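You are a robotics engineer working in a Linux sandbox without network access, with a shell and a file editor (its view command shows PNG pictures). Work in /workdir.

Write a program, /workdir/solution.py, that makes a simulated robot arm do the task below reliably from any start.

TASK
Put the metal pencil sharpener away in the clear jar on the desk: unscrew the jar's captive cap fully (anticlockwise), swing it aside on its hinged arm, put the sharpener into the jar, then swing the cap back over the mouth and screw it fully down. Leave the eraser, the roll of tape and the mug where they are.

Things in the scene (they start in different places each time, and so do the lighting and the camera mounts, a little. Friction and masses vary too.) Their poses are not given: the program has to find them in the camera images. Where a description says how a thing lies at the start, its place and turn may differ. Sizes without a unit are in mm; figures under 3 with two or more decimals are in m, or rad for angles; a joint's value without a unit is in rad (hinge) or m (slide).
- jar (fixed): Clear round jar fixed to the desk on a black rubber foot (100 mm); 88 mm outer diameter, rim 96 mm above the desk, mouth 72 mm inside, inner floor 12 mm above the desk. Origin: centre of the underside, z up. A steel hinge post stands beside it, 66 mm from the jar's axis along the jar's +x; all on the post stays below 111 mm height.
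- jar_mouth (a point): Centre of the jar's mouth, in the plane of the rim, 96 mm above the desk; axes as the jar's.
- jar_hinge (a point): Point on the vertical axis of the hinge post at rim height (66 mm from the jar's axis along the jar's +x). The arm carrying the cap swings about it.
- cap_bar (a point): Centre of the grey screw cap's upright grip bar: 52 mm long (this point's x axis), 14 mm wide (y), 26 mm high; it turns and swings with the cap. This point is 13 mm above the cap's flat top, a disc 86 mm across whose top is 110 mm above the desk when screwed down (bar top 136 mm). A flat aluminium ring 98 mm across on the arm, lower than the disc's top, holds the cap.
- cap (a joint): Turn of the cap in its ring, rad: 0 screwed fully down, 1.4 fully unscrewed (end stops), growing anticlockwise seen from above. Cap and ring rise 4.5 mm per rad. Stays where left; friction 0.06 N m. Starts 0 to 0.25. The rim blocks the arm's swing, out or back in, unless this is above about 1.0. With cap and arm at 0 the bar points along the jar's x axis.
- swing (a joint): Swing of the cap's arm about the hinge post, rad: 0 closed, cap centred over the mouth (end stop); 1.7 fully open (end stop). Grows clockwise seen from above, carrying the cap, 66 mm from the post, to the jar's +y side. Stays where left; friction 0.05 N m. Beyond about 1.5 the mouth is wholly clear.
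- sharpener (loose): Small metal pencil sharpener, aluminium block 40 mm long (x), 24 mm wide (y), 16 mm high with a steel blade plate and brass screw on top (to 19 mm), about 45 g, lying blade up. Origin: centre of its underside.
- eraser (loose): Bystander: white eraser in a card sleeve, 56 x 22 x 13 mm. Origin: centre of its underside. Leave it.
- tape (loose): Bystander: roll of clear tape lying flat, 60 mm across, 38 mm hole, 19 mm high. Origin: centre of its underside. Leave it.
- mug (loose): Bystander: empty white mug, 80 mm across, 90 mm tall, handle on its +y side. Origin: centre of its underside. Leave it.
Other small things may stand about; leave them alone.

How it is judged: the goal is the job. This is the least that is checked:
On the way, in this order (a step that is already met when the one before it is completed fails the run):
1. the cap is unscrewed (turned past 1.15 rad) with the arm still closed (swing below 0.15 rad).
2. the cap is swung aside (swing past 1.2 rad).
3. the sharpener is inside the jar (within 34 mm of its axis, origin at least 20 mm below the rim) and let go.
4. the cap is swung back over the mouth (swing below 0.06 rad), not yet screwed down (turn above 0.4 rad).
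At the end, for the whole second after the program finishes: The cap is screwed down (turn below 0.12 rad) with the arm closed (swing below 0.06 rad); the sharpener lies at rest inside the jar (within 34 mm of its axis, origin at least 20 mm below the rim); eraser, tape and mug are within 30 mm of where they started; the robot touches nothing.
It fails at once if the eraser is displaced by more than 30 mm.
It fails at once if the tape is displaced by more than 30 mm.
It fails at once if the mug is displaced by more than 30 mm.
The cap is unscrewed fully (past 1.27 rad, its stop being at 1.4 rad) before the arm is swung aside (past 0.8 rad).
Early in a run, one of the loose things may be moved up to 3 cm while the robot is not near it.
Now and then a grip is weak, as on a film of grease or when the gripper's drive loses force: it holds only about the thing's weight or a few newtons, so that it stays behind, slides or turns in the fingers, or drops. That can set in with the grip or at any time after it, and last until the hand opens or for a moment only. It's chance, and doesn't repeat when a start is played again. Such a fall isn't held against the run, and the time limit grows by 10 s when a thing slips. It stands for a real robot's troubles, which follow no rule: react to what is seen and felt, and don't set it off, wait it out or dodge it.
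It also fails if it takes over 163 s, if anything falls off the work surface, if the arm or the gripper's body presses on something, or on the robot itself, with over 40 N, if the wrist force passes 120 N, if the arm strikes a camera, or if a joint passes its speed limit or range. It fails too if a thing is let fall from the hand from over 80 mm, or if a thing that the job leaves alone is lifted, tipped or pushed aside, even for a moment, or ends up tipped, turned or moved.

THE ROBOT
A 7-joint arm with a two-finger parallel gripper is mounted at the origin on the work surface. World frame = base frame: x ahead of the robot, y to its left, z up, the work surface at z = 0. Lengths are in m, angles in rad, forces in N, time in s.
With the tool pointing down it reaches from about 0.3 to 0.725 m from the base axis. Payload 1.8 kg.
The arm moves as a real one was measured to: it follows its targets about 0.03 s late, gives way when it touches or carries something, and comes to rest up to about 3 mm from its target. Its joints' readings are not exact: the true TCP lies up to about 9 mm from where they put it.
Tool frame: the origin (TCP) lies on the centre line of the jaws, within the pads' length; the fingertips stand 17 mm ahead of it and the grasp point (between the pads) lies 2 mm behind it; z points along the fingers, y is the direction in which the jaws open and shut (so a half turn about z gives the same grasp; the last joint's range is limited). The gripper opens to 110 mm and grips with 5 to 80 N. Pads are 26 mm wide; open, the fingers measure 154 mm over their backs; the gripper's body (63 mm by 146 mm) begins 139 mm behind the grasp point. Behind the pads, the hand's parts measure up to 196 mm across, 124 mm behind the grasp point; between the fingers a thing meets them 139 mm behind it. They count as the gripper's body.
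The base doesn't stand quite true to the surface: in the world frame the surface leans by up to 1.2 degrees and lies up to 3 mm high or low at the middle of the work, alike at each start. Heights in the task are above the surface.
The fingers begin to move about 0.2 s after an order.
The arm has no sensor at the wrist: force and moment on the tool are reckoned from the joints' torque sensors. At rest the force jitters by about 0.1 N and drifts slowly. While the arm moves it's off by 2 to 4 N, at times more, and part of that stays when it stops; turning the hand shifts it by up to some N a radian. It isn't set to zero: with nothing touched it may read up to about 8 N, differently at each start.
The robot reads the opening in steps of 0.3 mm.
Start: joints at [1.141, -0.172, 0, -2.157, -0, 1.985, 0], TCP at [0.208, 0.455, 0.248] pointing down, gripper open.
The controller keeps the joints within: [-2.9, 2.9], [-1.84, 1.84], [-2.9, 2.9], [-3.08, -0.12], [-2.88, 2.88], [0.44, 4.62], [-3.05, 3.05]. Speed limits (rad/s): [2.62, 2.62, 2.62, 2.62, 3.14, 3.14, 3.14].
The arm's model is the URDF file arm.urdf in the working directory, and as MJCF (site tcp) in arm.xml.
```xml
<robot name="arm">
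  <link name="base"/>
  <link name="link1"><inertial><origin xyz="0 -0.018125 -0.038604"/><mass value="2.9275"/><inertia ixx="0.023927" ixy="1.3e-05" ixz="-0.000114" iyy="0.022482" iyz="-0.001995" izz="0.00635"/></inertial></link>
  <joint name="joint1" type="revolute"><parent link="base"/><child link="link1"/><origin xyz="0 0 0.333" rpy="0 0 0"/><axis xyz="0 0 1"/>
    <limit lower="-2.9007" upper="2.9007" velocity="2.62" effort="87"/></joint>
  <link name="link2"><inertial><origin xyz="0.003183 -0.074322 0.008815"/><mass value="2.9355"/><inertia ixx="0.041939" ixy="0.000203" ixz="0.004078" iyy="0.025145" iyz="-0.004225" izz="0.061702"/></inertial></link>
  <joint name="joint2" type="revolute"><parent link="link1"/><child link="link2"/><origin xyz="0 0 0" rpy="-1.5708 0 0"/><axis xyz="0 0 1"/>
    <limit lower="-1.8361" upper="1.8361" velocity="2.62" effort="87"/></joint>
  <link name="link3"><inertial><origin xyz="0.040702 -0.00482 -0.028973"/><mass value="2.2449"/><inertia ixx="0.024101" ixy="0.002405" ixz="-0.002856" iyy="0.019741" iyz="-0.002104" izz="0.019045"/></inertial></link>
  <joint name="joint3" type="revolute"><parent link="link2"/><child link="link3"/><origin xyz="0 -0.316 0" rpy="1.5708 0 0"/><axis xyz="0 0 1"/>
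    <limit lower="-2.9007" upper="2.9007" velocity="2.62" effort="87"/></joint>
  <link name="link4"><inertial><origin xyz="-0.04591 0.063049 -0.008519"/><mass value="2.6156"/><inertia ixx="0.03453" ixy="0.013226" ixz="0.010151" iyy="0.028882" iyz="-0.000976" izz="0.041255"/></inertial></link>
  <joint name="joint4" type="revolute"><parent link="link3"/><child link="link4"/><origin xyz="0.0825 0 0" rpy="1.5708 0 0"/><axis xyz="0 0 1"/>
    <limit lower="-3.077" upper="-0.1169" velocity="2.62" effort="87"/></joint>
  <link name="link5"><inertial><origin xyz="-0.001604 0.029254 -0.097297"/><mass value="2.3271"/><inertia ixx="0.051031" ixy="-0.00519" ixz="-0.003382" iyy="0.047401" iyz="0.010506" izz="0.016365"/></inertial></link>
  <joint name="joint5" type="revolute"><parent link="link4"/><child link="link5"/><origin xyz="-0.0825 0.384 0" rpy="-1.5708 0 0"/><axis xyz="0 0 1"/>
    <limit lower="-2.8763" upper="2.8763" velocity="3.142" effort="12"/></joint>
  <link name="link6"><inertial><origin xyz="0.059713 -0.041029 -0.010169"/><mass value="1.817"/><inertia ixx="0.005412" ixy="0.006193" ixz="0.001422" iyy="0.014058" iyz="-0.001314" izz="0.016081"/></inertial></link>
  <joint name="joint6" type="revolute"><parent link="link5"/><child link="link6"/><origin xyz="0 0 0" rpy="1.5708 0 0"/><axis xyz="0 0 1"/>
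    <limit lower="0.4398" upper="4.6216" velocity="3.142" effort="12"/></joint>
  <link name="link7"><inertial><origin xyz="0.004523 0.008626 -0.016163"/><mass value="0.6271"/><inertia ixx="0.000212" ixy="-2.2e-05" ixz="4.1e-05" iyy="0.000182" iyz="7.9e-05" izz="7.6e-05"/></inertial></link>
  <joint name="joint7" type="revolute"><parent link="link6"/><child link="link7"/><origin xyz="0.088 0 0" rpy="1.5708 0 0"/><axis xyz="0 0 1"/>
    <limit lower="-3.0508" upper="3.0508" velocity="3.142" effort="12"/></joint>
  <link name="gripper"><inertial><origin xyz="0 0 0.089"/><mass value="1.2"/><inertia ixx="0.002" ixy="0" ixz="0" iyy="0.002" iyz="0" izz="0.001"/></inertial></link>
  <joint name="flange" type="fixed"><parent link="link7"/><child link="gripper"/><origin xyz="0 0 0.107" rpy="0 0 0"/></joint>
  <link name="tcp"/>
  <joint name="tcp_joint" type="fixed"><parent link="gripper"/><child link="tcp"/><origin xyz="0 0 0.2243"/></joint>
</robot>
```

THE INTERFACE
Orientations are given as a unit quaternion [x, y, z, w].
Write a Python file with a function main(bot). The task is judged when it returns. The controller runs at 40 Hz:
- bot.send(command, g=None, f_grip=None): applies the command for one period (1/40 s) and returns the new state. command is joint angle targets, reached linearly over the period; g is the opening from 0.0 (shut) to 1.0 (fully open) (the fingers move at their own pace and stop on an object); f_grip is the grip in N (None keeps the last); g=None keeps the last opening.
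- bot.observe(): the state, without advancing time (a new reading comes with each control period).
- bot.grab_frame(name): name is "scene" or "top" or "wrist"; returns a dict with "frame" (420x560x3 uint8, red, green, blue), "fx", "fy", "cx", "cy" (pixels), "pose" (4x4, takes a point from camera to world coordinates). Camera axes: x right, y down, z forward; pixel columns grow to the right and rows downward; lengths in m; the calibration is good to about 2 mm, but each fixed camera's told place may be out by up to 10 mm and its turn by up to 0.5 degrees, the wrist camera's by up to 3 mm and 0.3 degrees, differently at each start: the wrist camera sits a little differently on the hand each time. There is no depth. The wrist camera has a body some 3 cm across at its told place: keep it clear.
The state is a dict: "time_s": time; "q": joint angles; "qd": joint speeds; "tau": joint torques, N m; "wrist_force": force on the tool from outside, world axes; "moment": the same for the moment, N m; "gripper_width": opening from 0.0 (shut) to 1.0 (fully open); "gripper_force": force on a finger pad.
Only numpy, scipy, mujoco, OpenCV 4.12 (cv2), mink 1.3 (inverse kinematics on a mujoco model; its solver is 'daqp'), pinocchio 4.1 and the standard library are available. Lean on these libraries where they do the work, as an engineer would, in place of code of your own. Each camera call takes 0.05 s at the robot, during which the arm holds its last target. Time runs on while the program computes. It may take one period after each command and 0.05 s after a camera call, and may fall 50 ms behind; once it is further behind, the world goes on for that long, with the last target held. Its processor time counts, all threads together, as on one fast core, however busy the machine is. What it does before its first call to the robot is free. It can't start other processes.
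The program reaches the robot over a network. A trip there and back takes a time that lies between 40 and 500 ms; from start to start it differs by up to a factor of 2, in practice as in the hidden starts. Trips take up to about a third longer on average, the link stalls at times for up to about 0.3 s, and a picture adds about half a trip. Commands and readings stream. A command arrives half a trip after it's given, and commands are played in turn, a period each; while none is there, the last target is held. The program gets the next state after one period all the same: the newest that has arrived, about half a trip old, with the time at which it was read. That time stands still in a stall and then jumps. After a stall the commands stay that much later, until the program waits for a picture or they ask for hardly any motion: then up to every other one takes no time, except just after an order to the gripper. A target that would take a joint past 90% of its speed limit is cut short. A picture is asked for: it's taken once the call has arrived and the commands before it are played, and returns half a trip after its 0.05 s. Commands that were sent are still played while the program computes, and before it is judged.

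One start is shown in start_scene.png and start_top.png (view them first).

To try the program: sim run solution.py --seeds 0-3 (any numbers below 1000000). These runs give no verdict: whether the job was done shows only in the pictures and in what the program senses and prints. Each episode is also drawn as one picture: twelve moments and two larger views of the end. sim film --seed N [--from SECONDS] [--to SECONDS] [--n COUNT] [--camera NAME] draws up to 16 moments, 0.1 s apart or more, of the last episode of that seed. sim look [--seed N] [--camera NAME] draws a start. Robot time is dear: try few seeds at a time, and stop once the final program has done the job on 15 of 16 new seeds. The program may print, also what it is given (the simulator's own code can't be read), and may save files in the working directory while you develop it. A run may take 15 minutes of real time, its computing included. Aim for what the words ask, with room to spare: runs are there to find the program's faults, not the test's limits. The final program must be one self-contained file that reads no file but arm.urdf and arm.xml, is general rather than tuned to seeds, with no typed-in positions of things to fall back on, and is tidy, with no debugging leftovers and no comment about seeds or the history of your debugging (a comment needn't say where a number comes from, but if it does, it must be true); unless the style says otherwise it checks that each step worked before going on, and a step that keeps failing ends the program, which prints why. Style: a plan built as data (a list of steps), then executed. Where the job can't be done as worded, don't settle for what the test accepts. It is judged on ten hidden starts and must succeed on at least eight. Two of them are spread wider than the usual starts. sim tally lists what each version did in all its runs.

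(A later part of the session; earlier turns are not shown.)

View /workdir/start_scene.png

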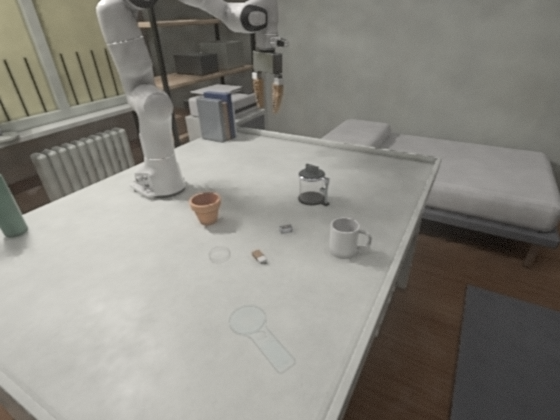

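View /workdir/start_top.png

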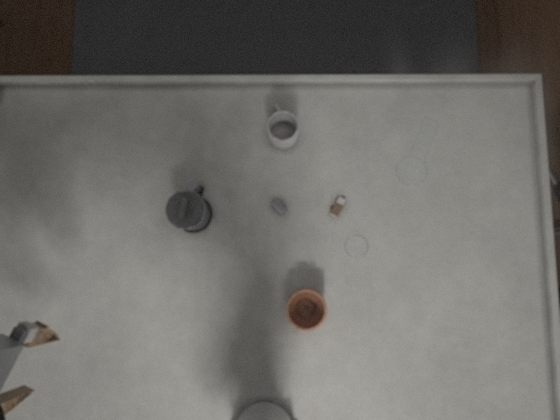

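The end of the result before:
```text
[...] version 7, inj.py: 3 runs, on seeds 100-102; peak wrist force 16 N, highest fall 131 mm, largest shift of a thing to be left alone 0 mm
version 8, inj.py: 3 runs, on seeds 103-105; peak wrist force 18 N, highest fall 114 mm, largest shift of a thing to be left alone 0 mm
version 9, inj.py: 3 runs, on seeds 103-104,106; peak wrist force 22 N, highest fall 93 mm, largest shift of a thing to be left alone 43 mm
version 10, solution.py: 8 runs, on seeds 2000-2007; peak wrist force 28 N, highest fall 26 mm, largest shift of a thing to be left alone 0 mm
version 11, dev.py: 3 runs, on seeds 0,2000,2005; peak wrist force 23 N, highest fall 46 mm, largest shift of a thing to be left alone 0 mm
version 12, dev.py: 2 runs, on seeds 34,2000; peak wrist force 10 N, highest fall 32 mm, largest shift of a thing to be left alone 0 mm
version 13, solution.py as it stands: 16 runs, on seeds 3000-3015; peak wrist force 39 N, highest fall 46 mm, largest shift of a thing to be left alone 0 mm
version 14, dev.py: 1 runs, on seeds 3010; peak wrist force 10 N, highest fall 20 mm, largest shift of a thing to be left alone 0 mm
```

```bash
cd /workdir && ls pics | grep -E 'film_.*_30[01][0-9]'; python -c "
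import cv2,glob
print(cv2.imread(glob.glob('pics/film_40_3000*')[0]).shape)"
```

View /workdir/pics/film_40_3000.png

```text
film_40_3000.png
film_40_3001.png
film_40_3002.png
film_40_3003.png
film_44_3004.png
film_44_3005.png
film_44_3006.png
film_44_3007.png
film_48_3008.png
film_48_3009.png
film_48_3010.png
film_48_3011.png
film_52_3012.png
film_52_3013.png
film_52_3014.png
film_52_3015.png
film_53_3010.png
(1125, 1200, 3)
```

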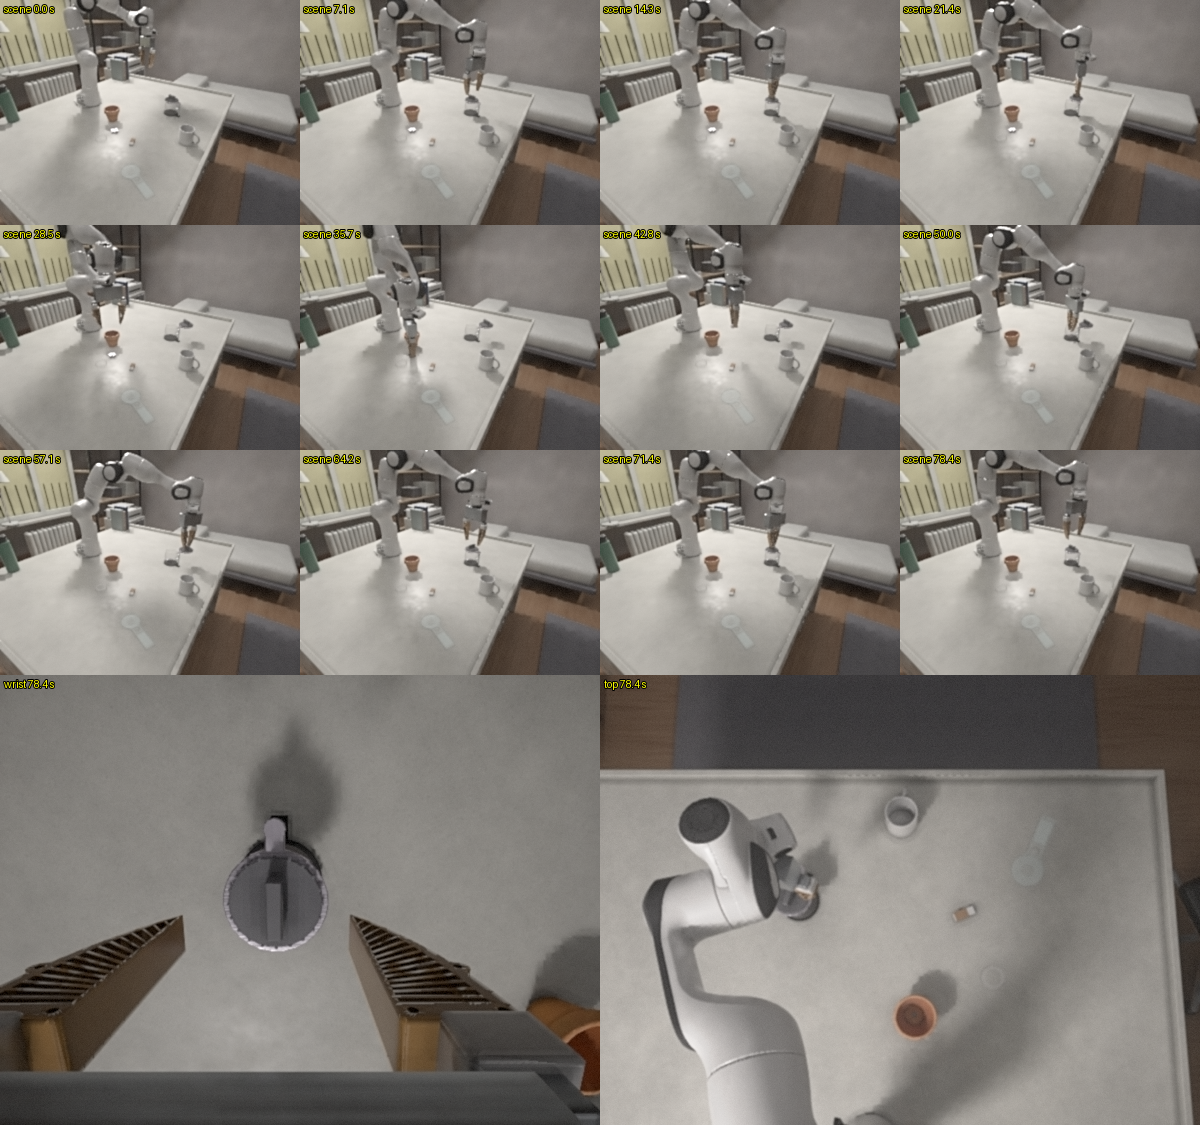

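```bash
cd /workdir && python - <<'E'
import cv2,glob,numpy as np
fs=[f for f in sorted(glob.glob('pics/film_*_30[01][0-9].png'),key=lambda f:f[-8:]) if 'film_53' not in f]
W=[];T=[]
for f in fs:
    im=cv2.imread(f)
    w=cv2.resize(im[765:965,180:380],(320,320),interpolation=cv2.INTER_CUBIC); t=cv2.resize(im[675:,600:],(440,330))
    for a in (w,t): cv2.putText(a,f[-8:-4],(5,20),0,.7,(0,255,255),2)
    W.append(w);T.append(t)
for n,L in(('m.png',W),('m2.png',T)):
    cv2.imwrite(n,np.vstack([np.hstack(L[i:i+4]) for i in range(0,16,4)]))
E
grep -n -i -E 'seed|debug|todo|pickle|open\(' solution.py; awk 'length>120' solution.py | wc -l; md5sum solution.py
```

View /workdir/m.png

View /workdir/m2.png

```text
0
4768122b4e2dfcec098dc7139773719c  solution.py
```

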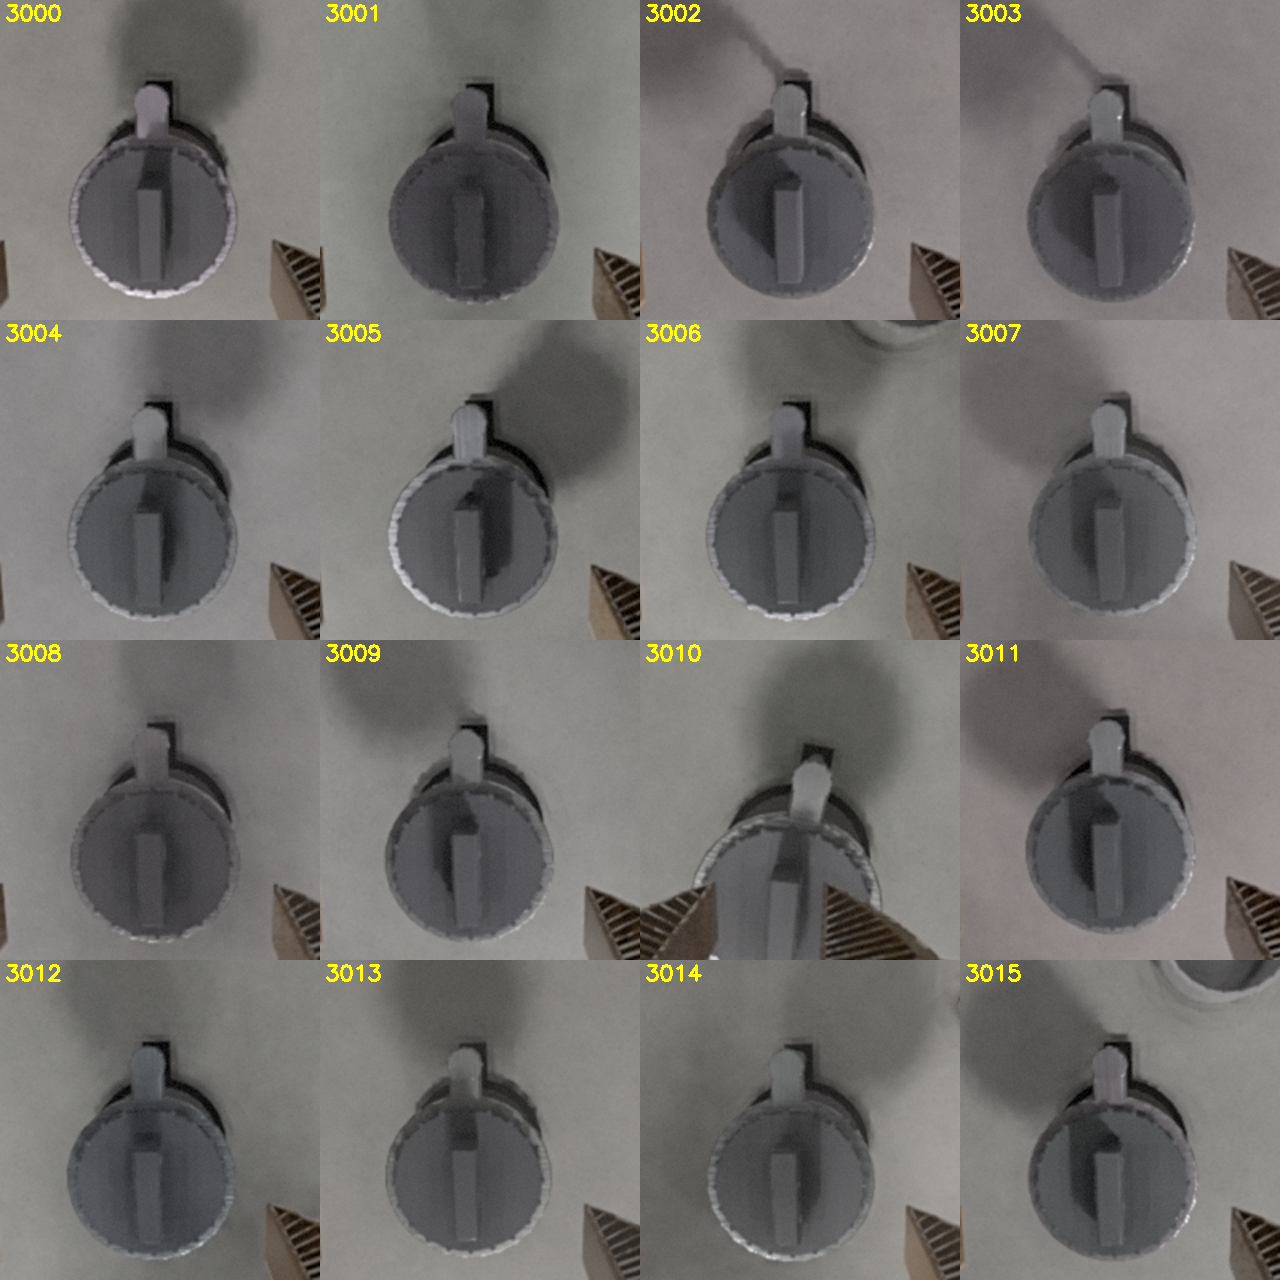

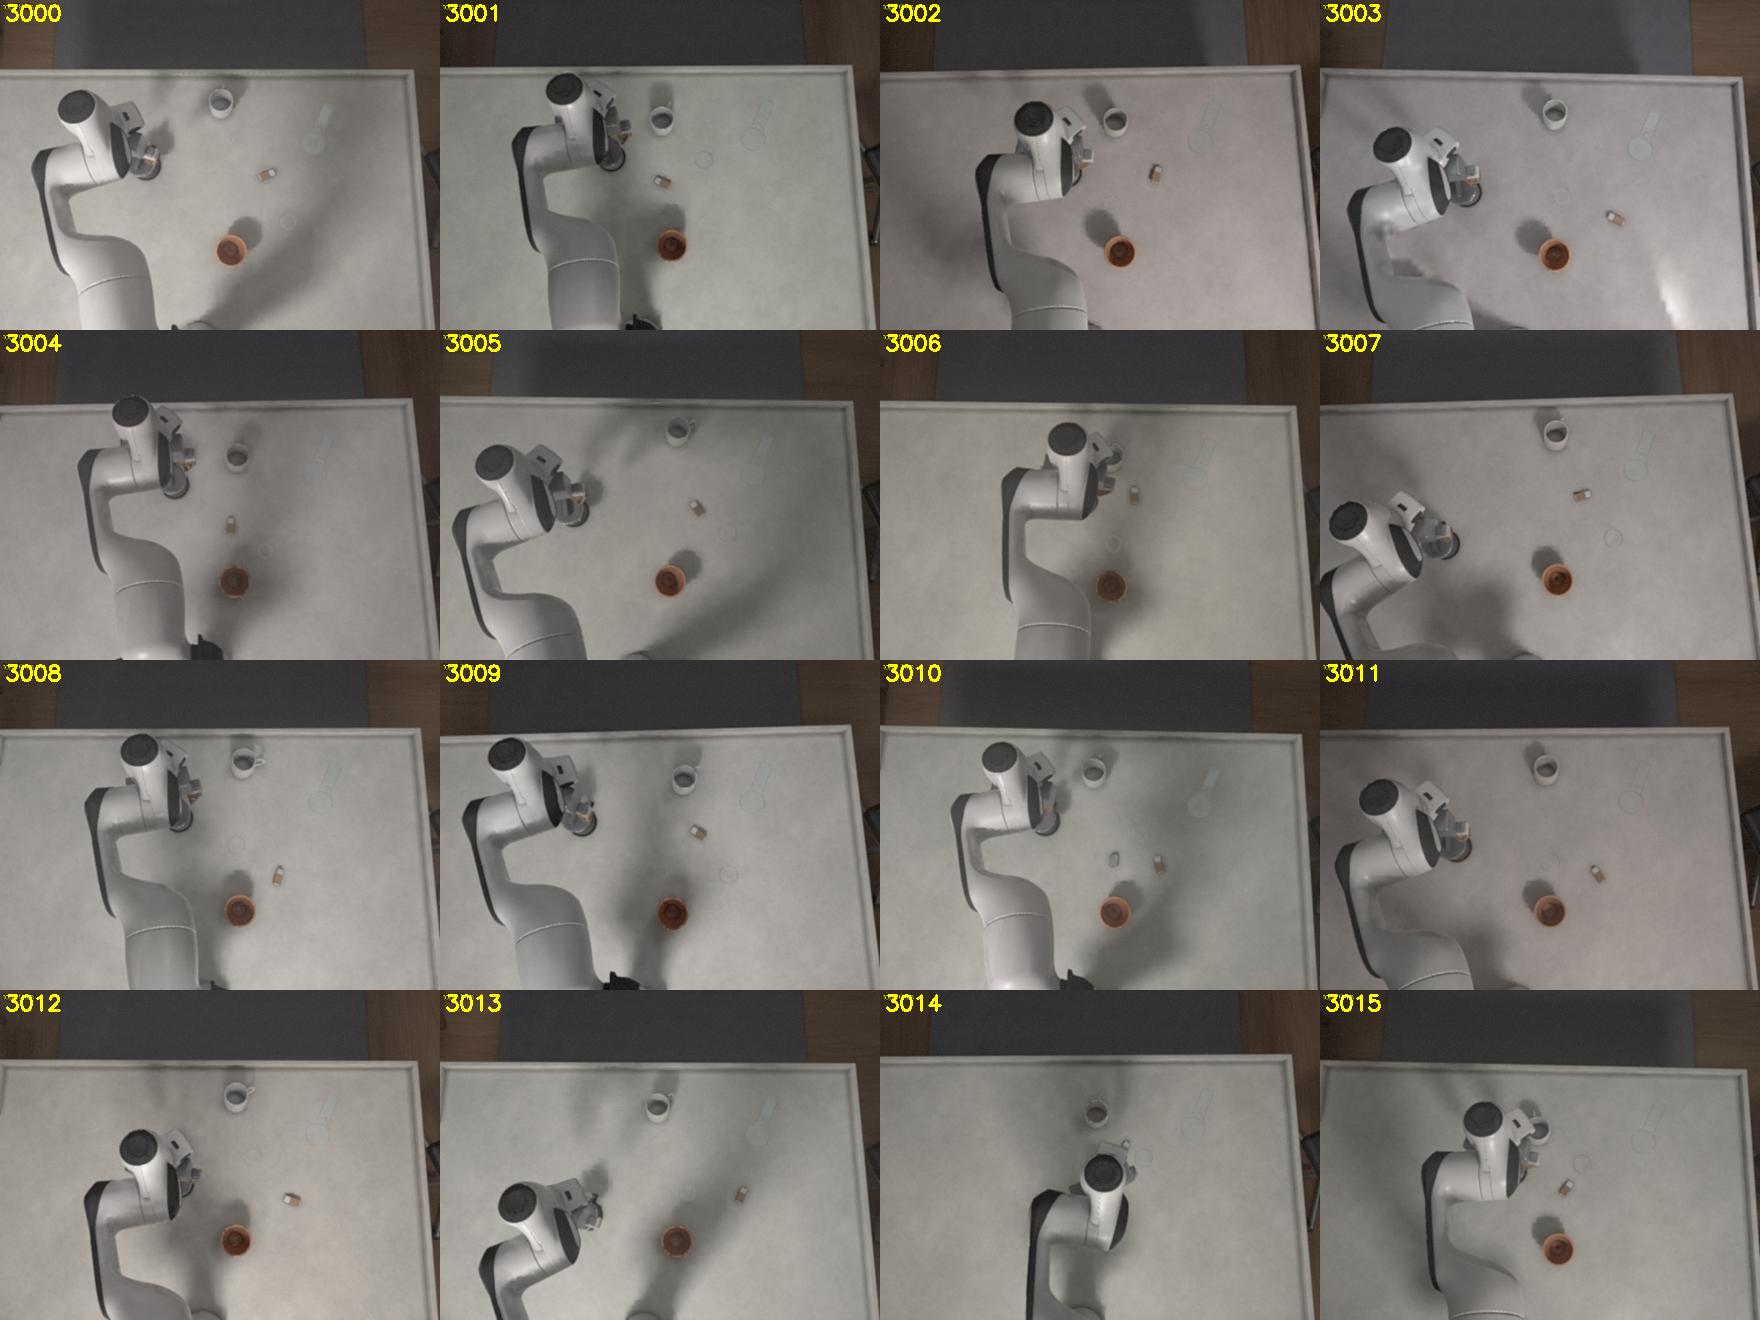

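```bash
cd /workdir && cat inj3.py; for s in 103 104 106; do sim film --seed $s --camera top --n 16; done
```

```text

_carry=Job.carry; _inj=dict(n=0)
def _c(self):
    if _inj['n']==0:
        _inj['n']=1; h=self.hand; d=h.target[:2]-self.jar[:2]; d/=np.linalg.norm(d)
        h.travel(self.jar[:2]+0.05*d,h.target[3]); h.set_jaws(h.opening+.006,wait=.4); h.set_jaws(0,wait=.1); print('INJECT drop')
    _carry(self)
PLAN[6]=PLAN[6]._replace(action=_c)
_cg=choose_grasp
def choose_grasp(b,o):
    g=_cg(b,o)
    if _inj['n']==0 and g.clearance>0.02:
        g=g._replace(yaw=g.yaw+0.3,opening=0.024*np.cos(.3)+0.04*np.sin(.3)+0.016); print('INJECT skew')
    return g
picture: /workdir/pics/part_7_103.png
picture: /workdir/pics/part_8_104.png
picture: /workdir/pics/part_9_106.png
```

```bash
cd /workdir && python - <<'E'
import cv2,numpy as np
R=[]
for f in ('7_103','8_104','9_106'):
    im=cv2.imread(f'pics/part_{f}.png'); h,w=im.shape[0]//4,im.shape[1]//4
    t=lambda i:cv2.resize(im[i//4*h:(i//4+1)*h,i%4*w:(i%4+1)*w],(480,360))
    R.append(np.hstack([t(i) for i in (0,4,10,15)]))
cv2.imwrite('m.png',np.vstack(R)); print(im.shape)
E
```

View /workdir/m.png

```text
(900, 1200, 3)
```

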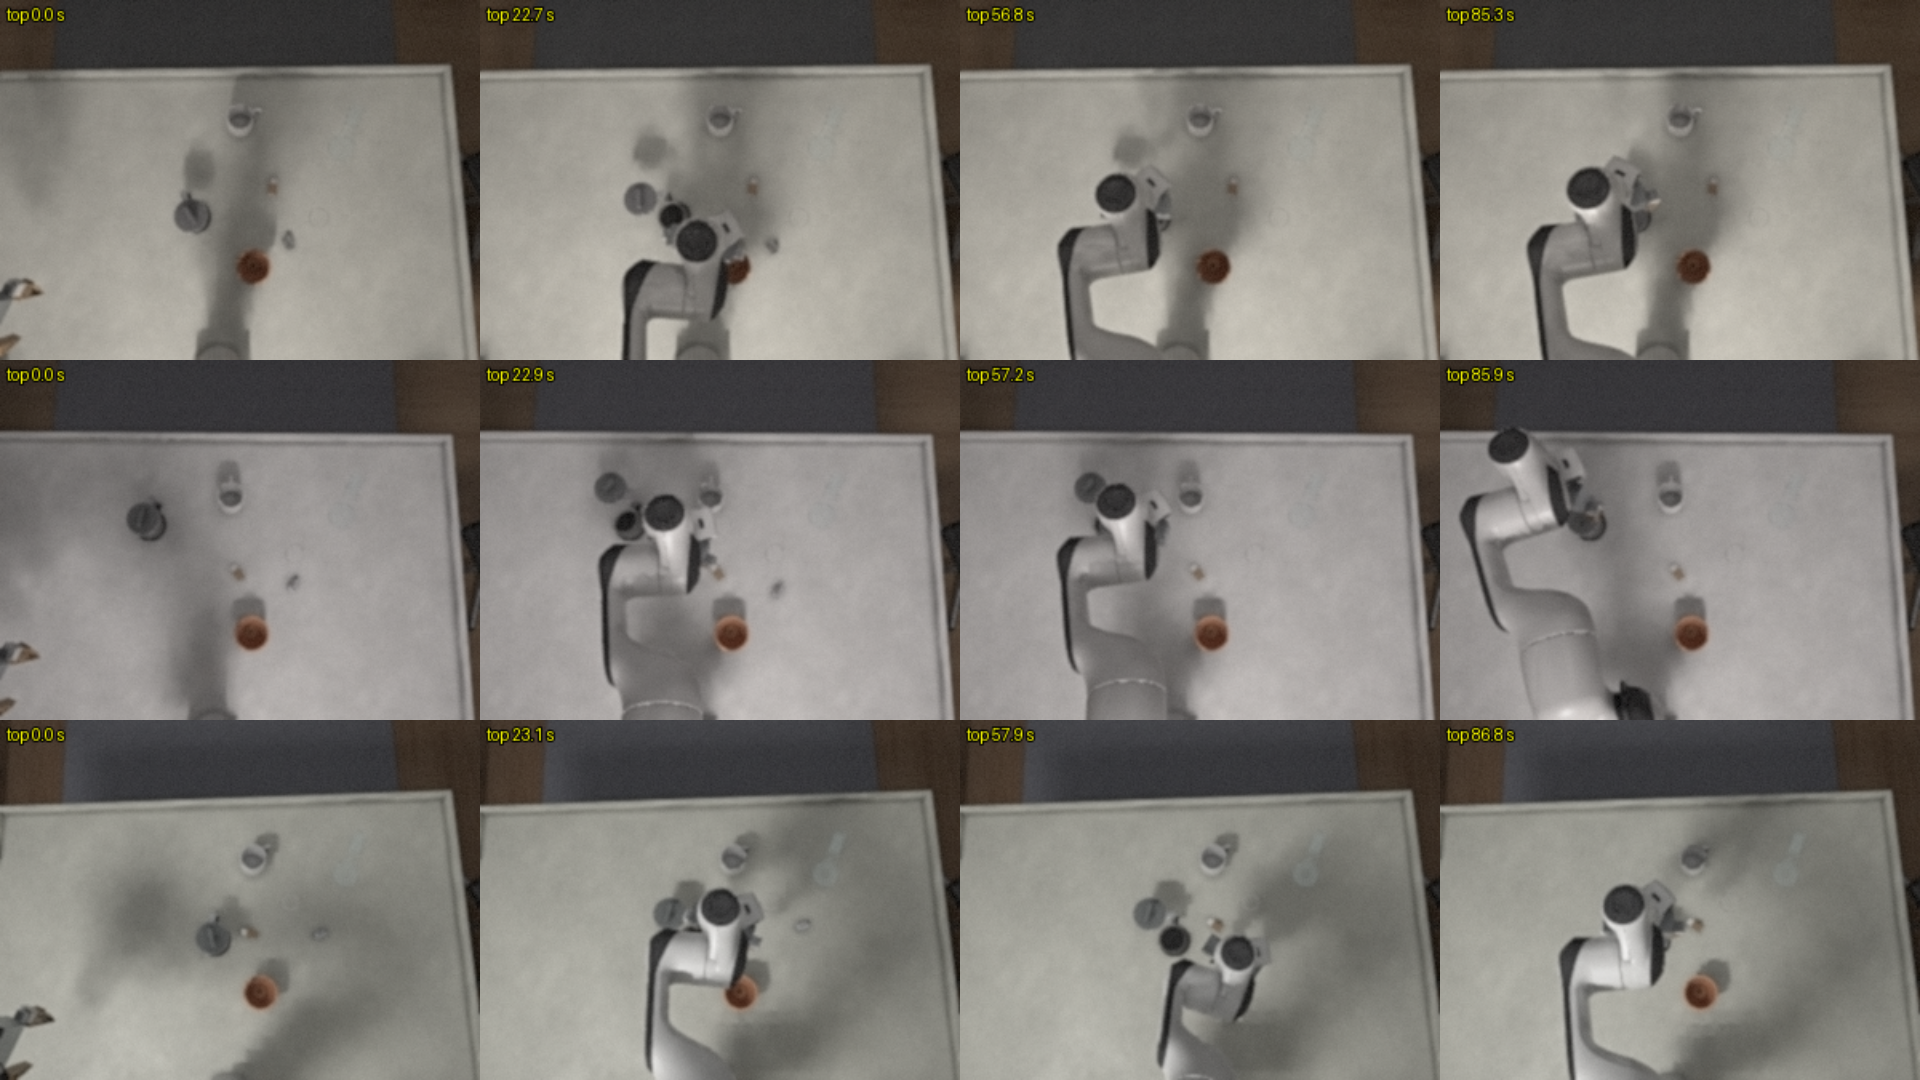

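```bash
cd /workdir && sim film --seed 106 --camera scene --from 34 --to 56 --n 16; sim film --seed 106 --camera wrist --from 34 --to 56 --n 16
```

```text
picture: /workdir/pics/part_10_106.png
picture: /workdir/pics/part_11_106.png
```

View /workdir/pics/part_10_106.png

View /workdir/pics/part_11_106.png

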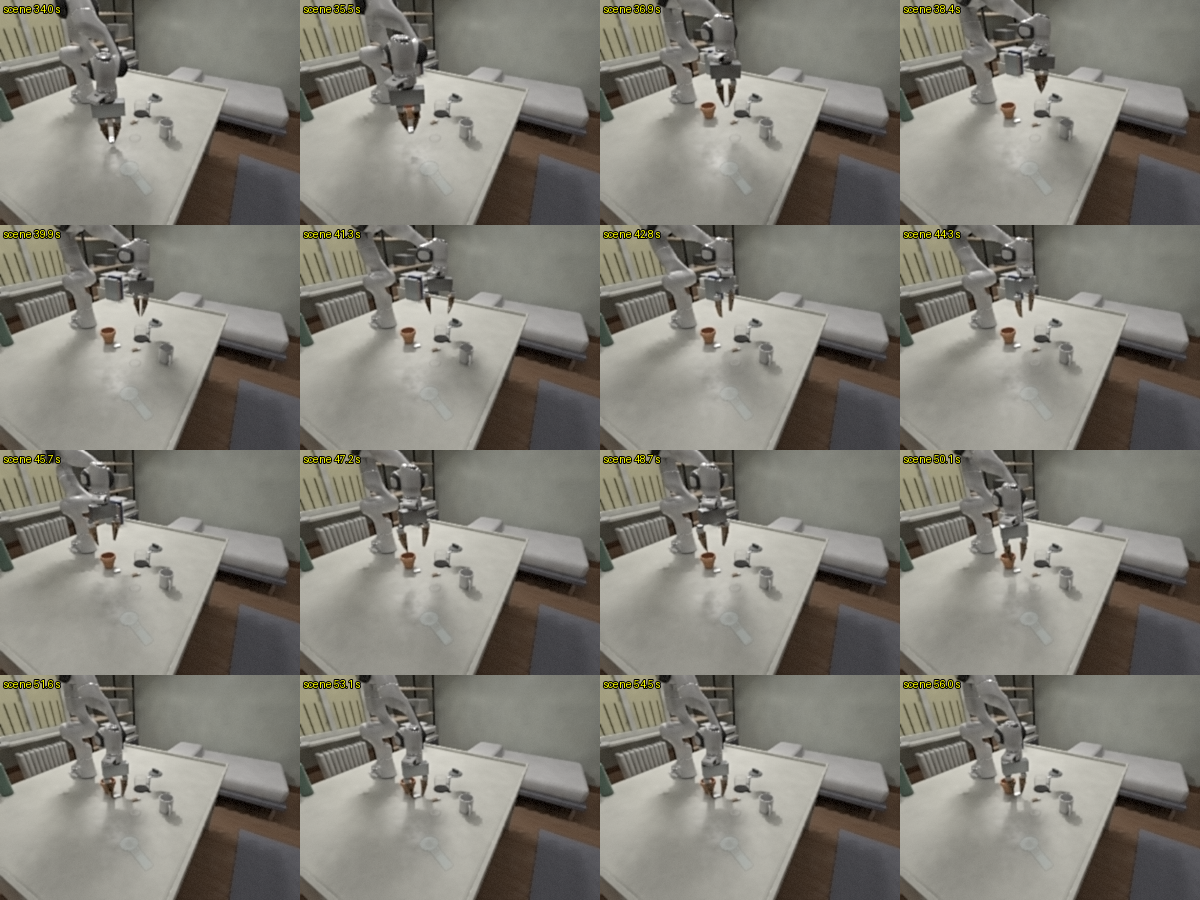

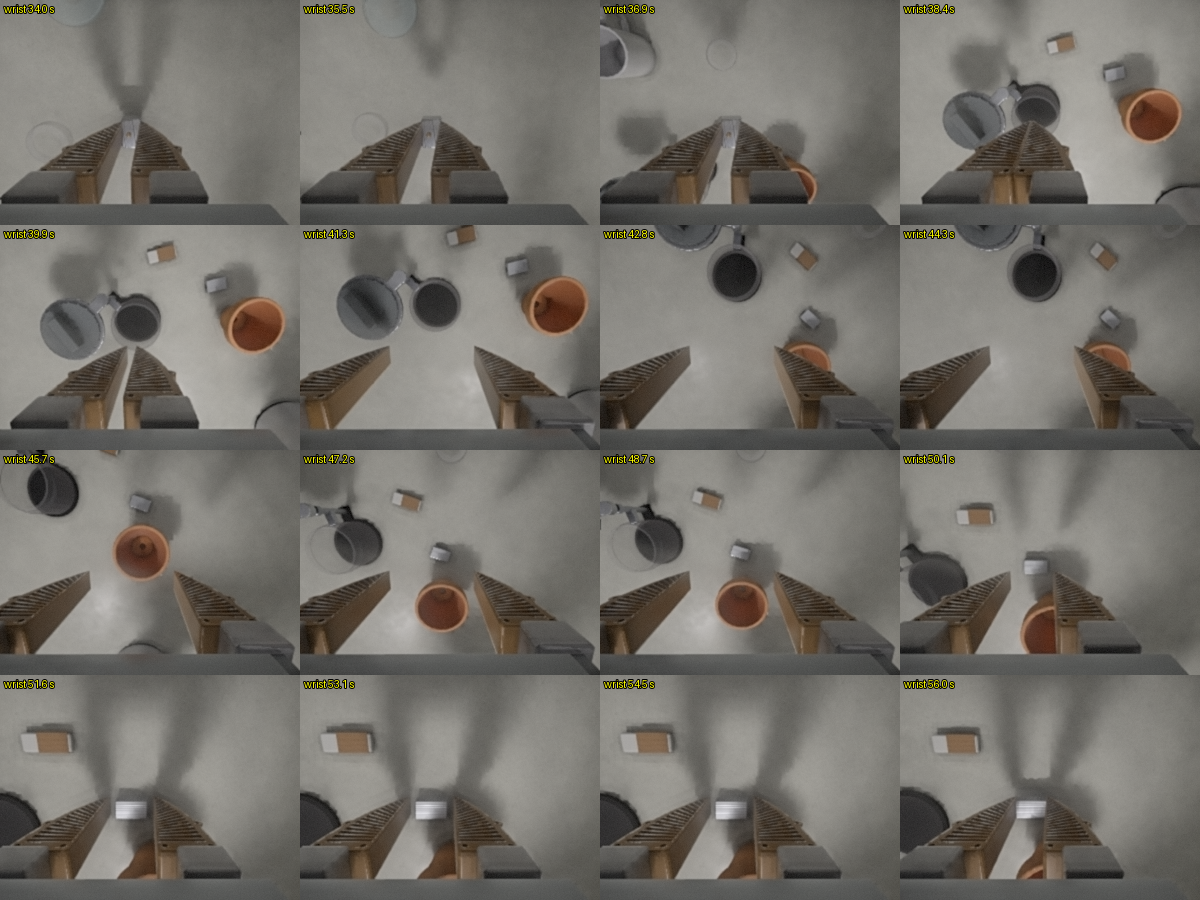

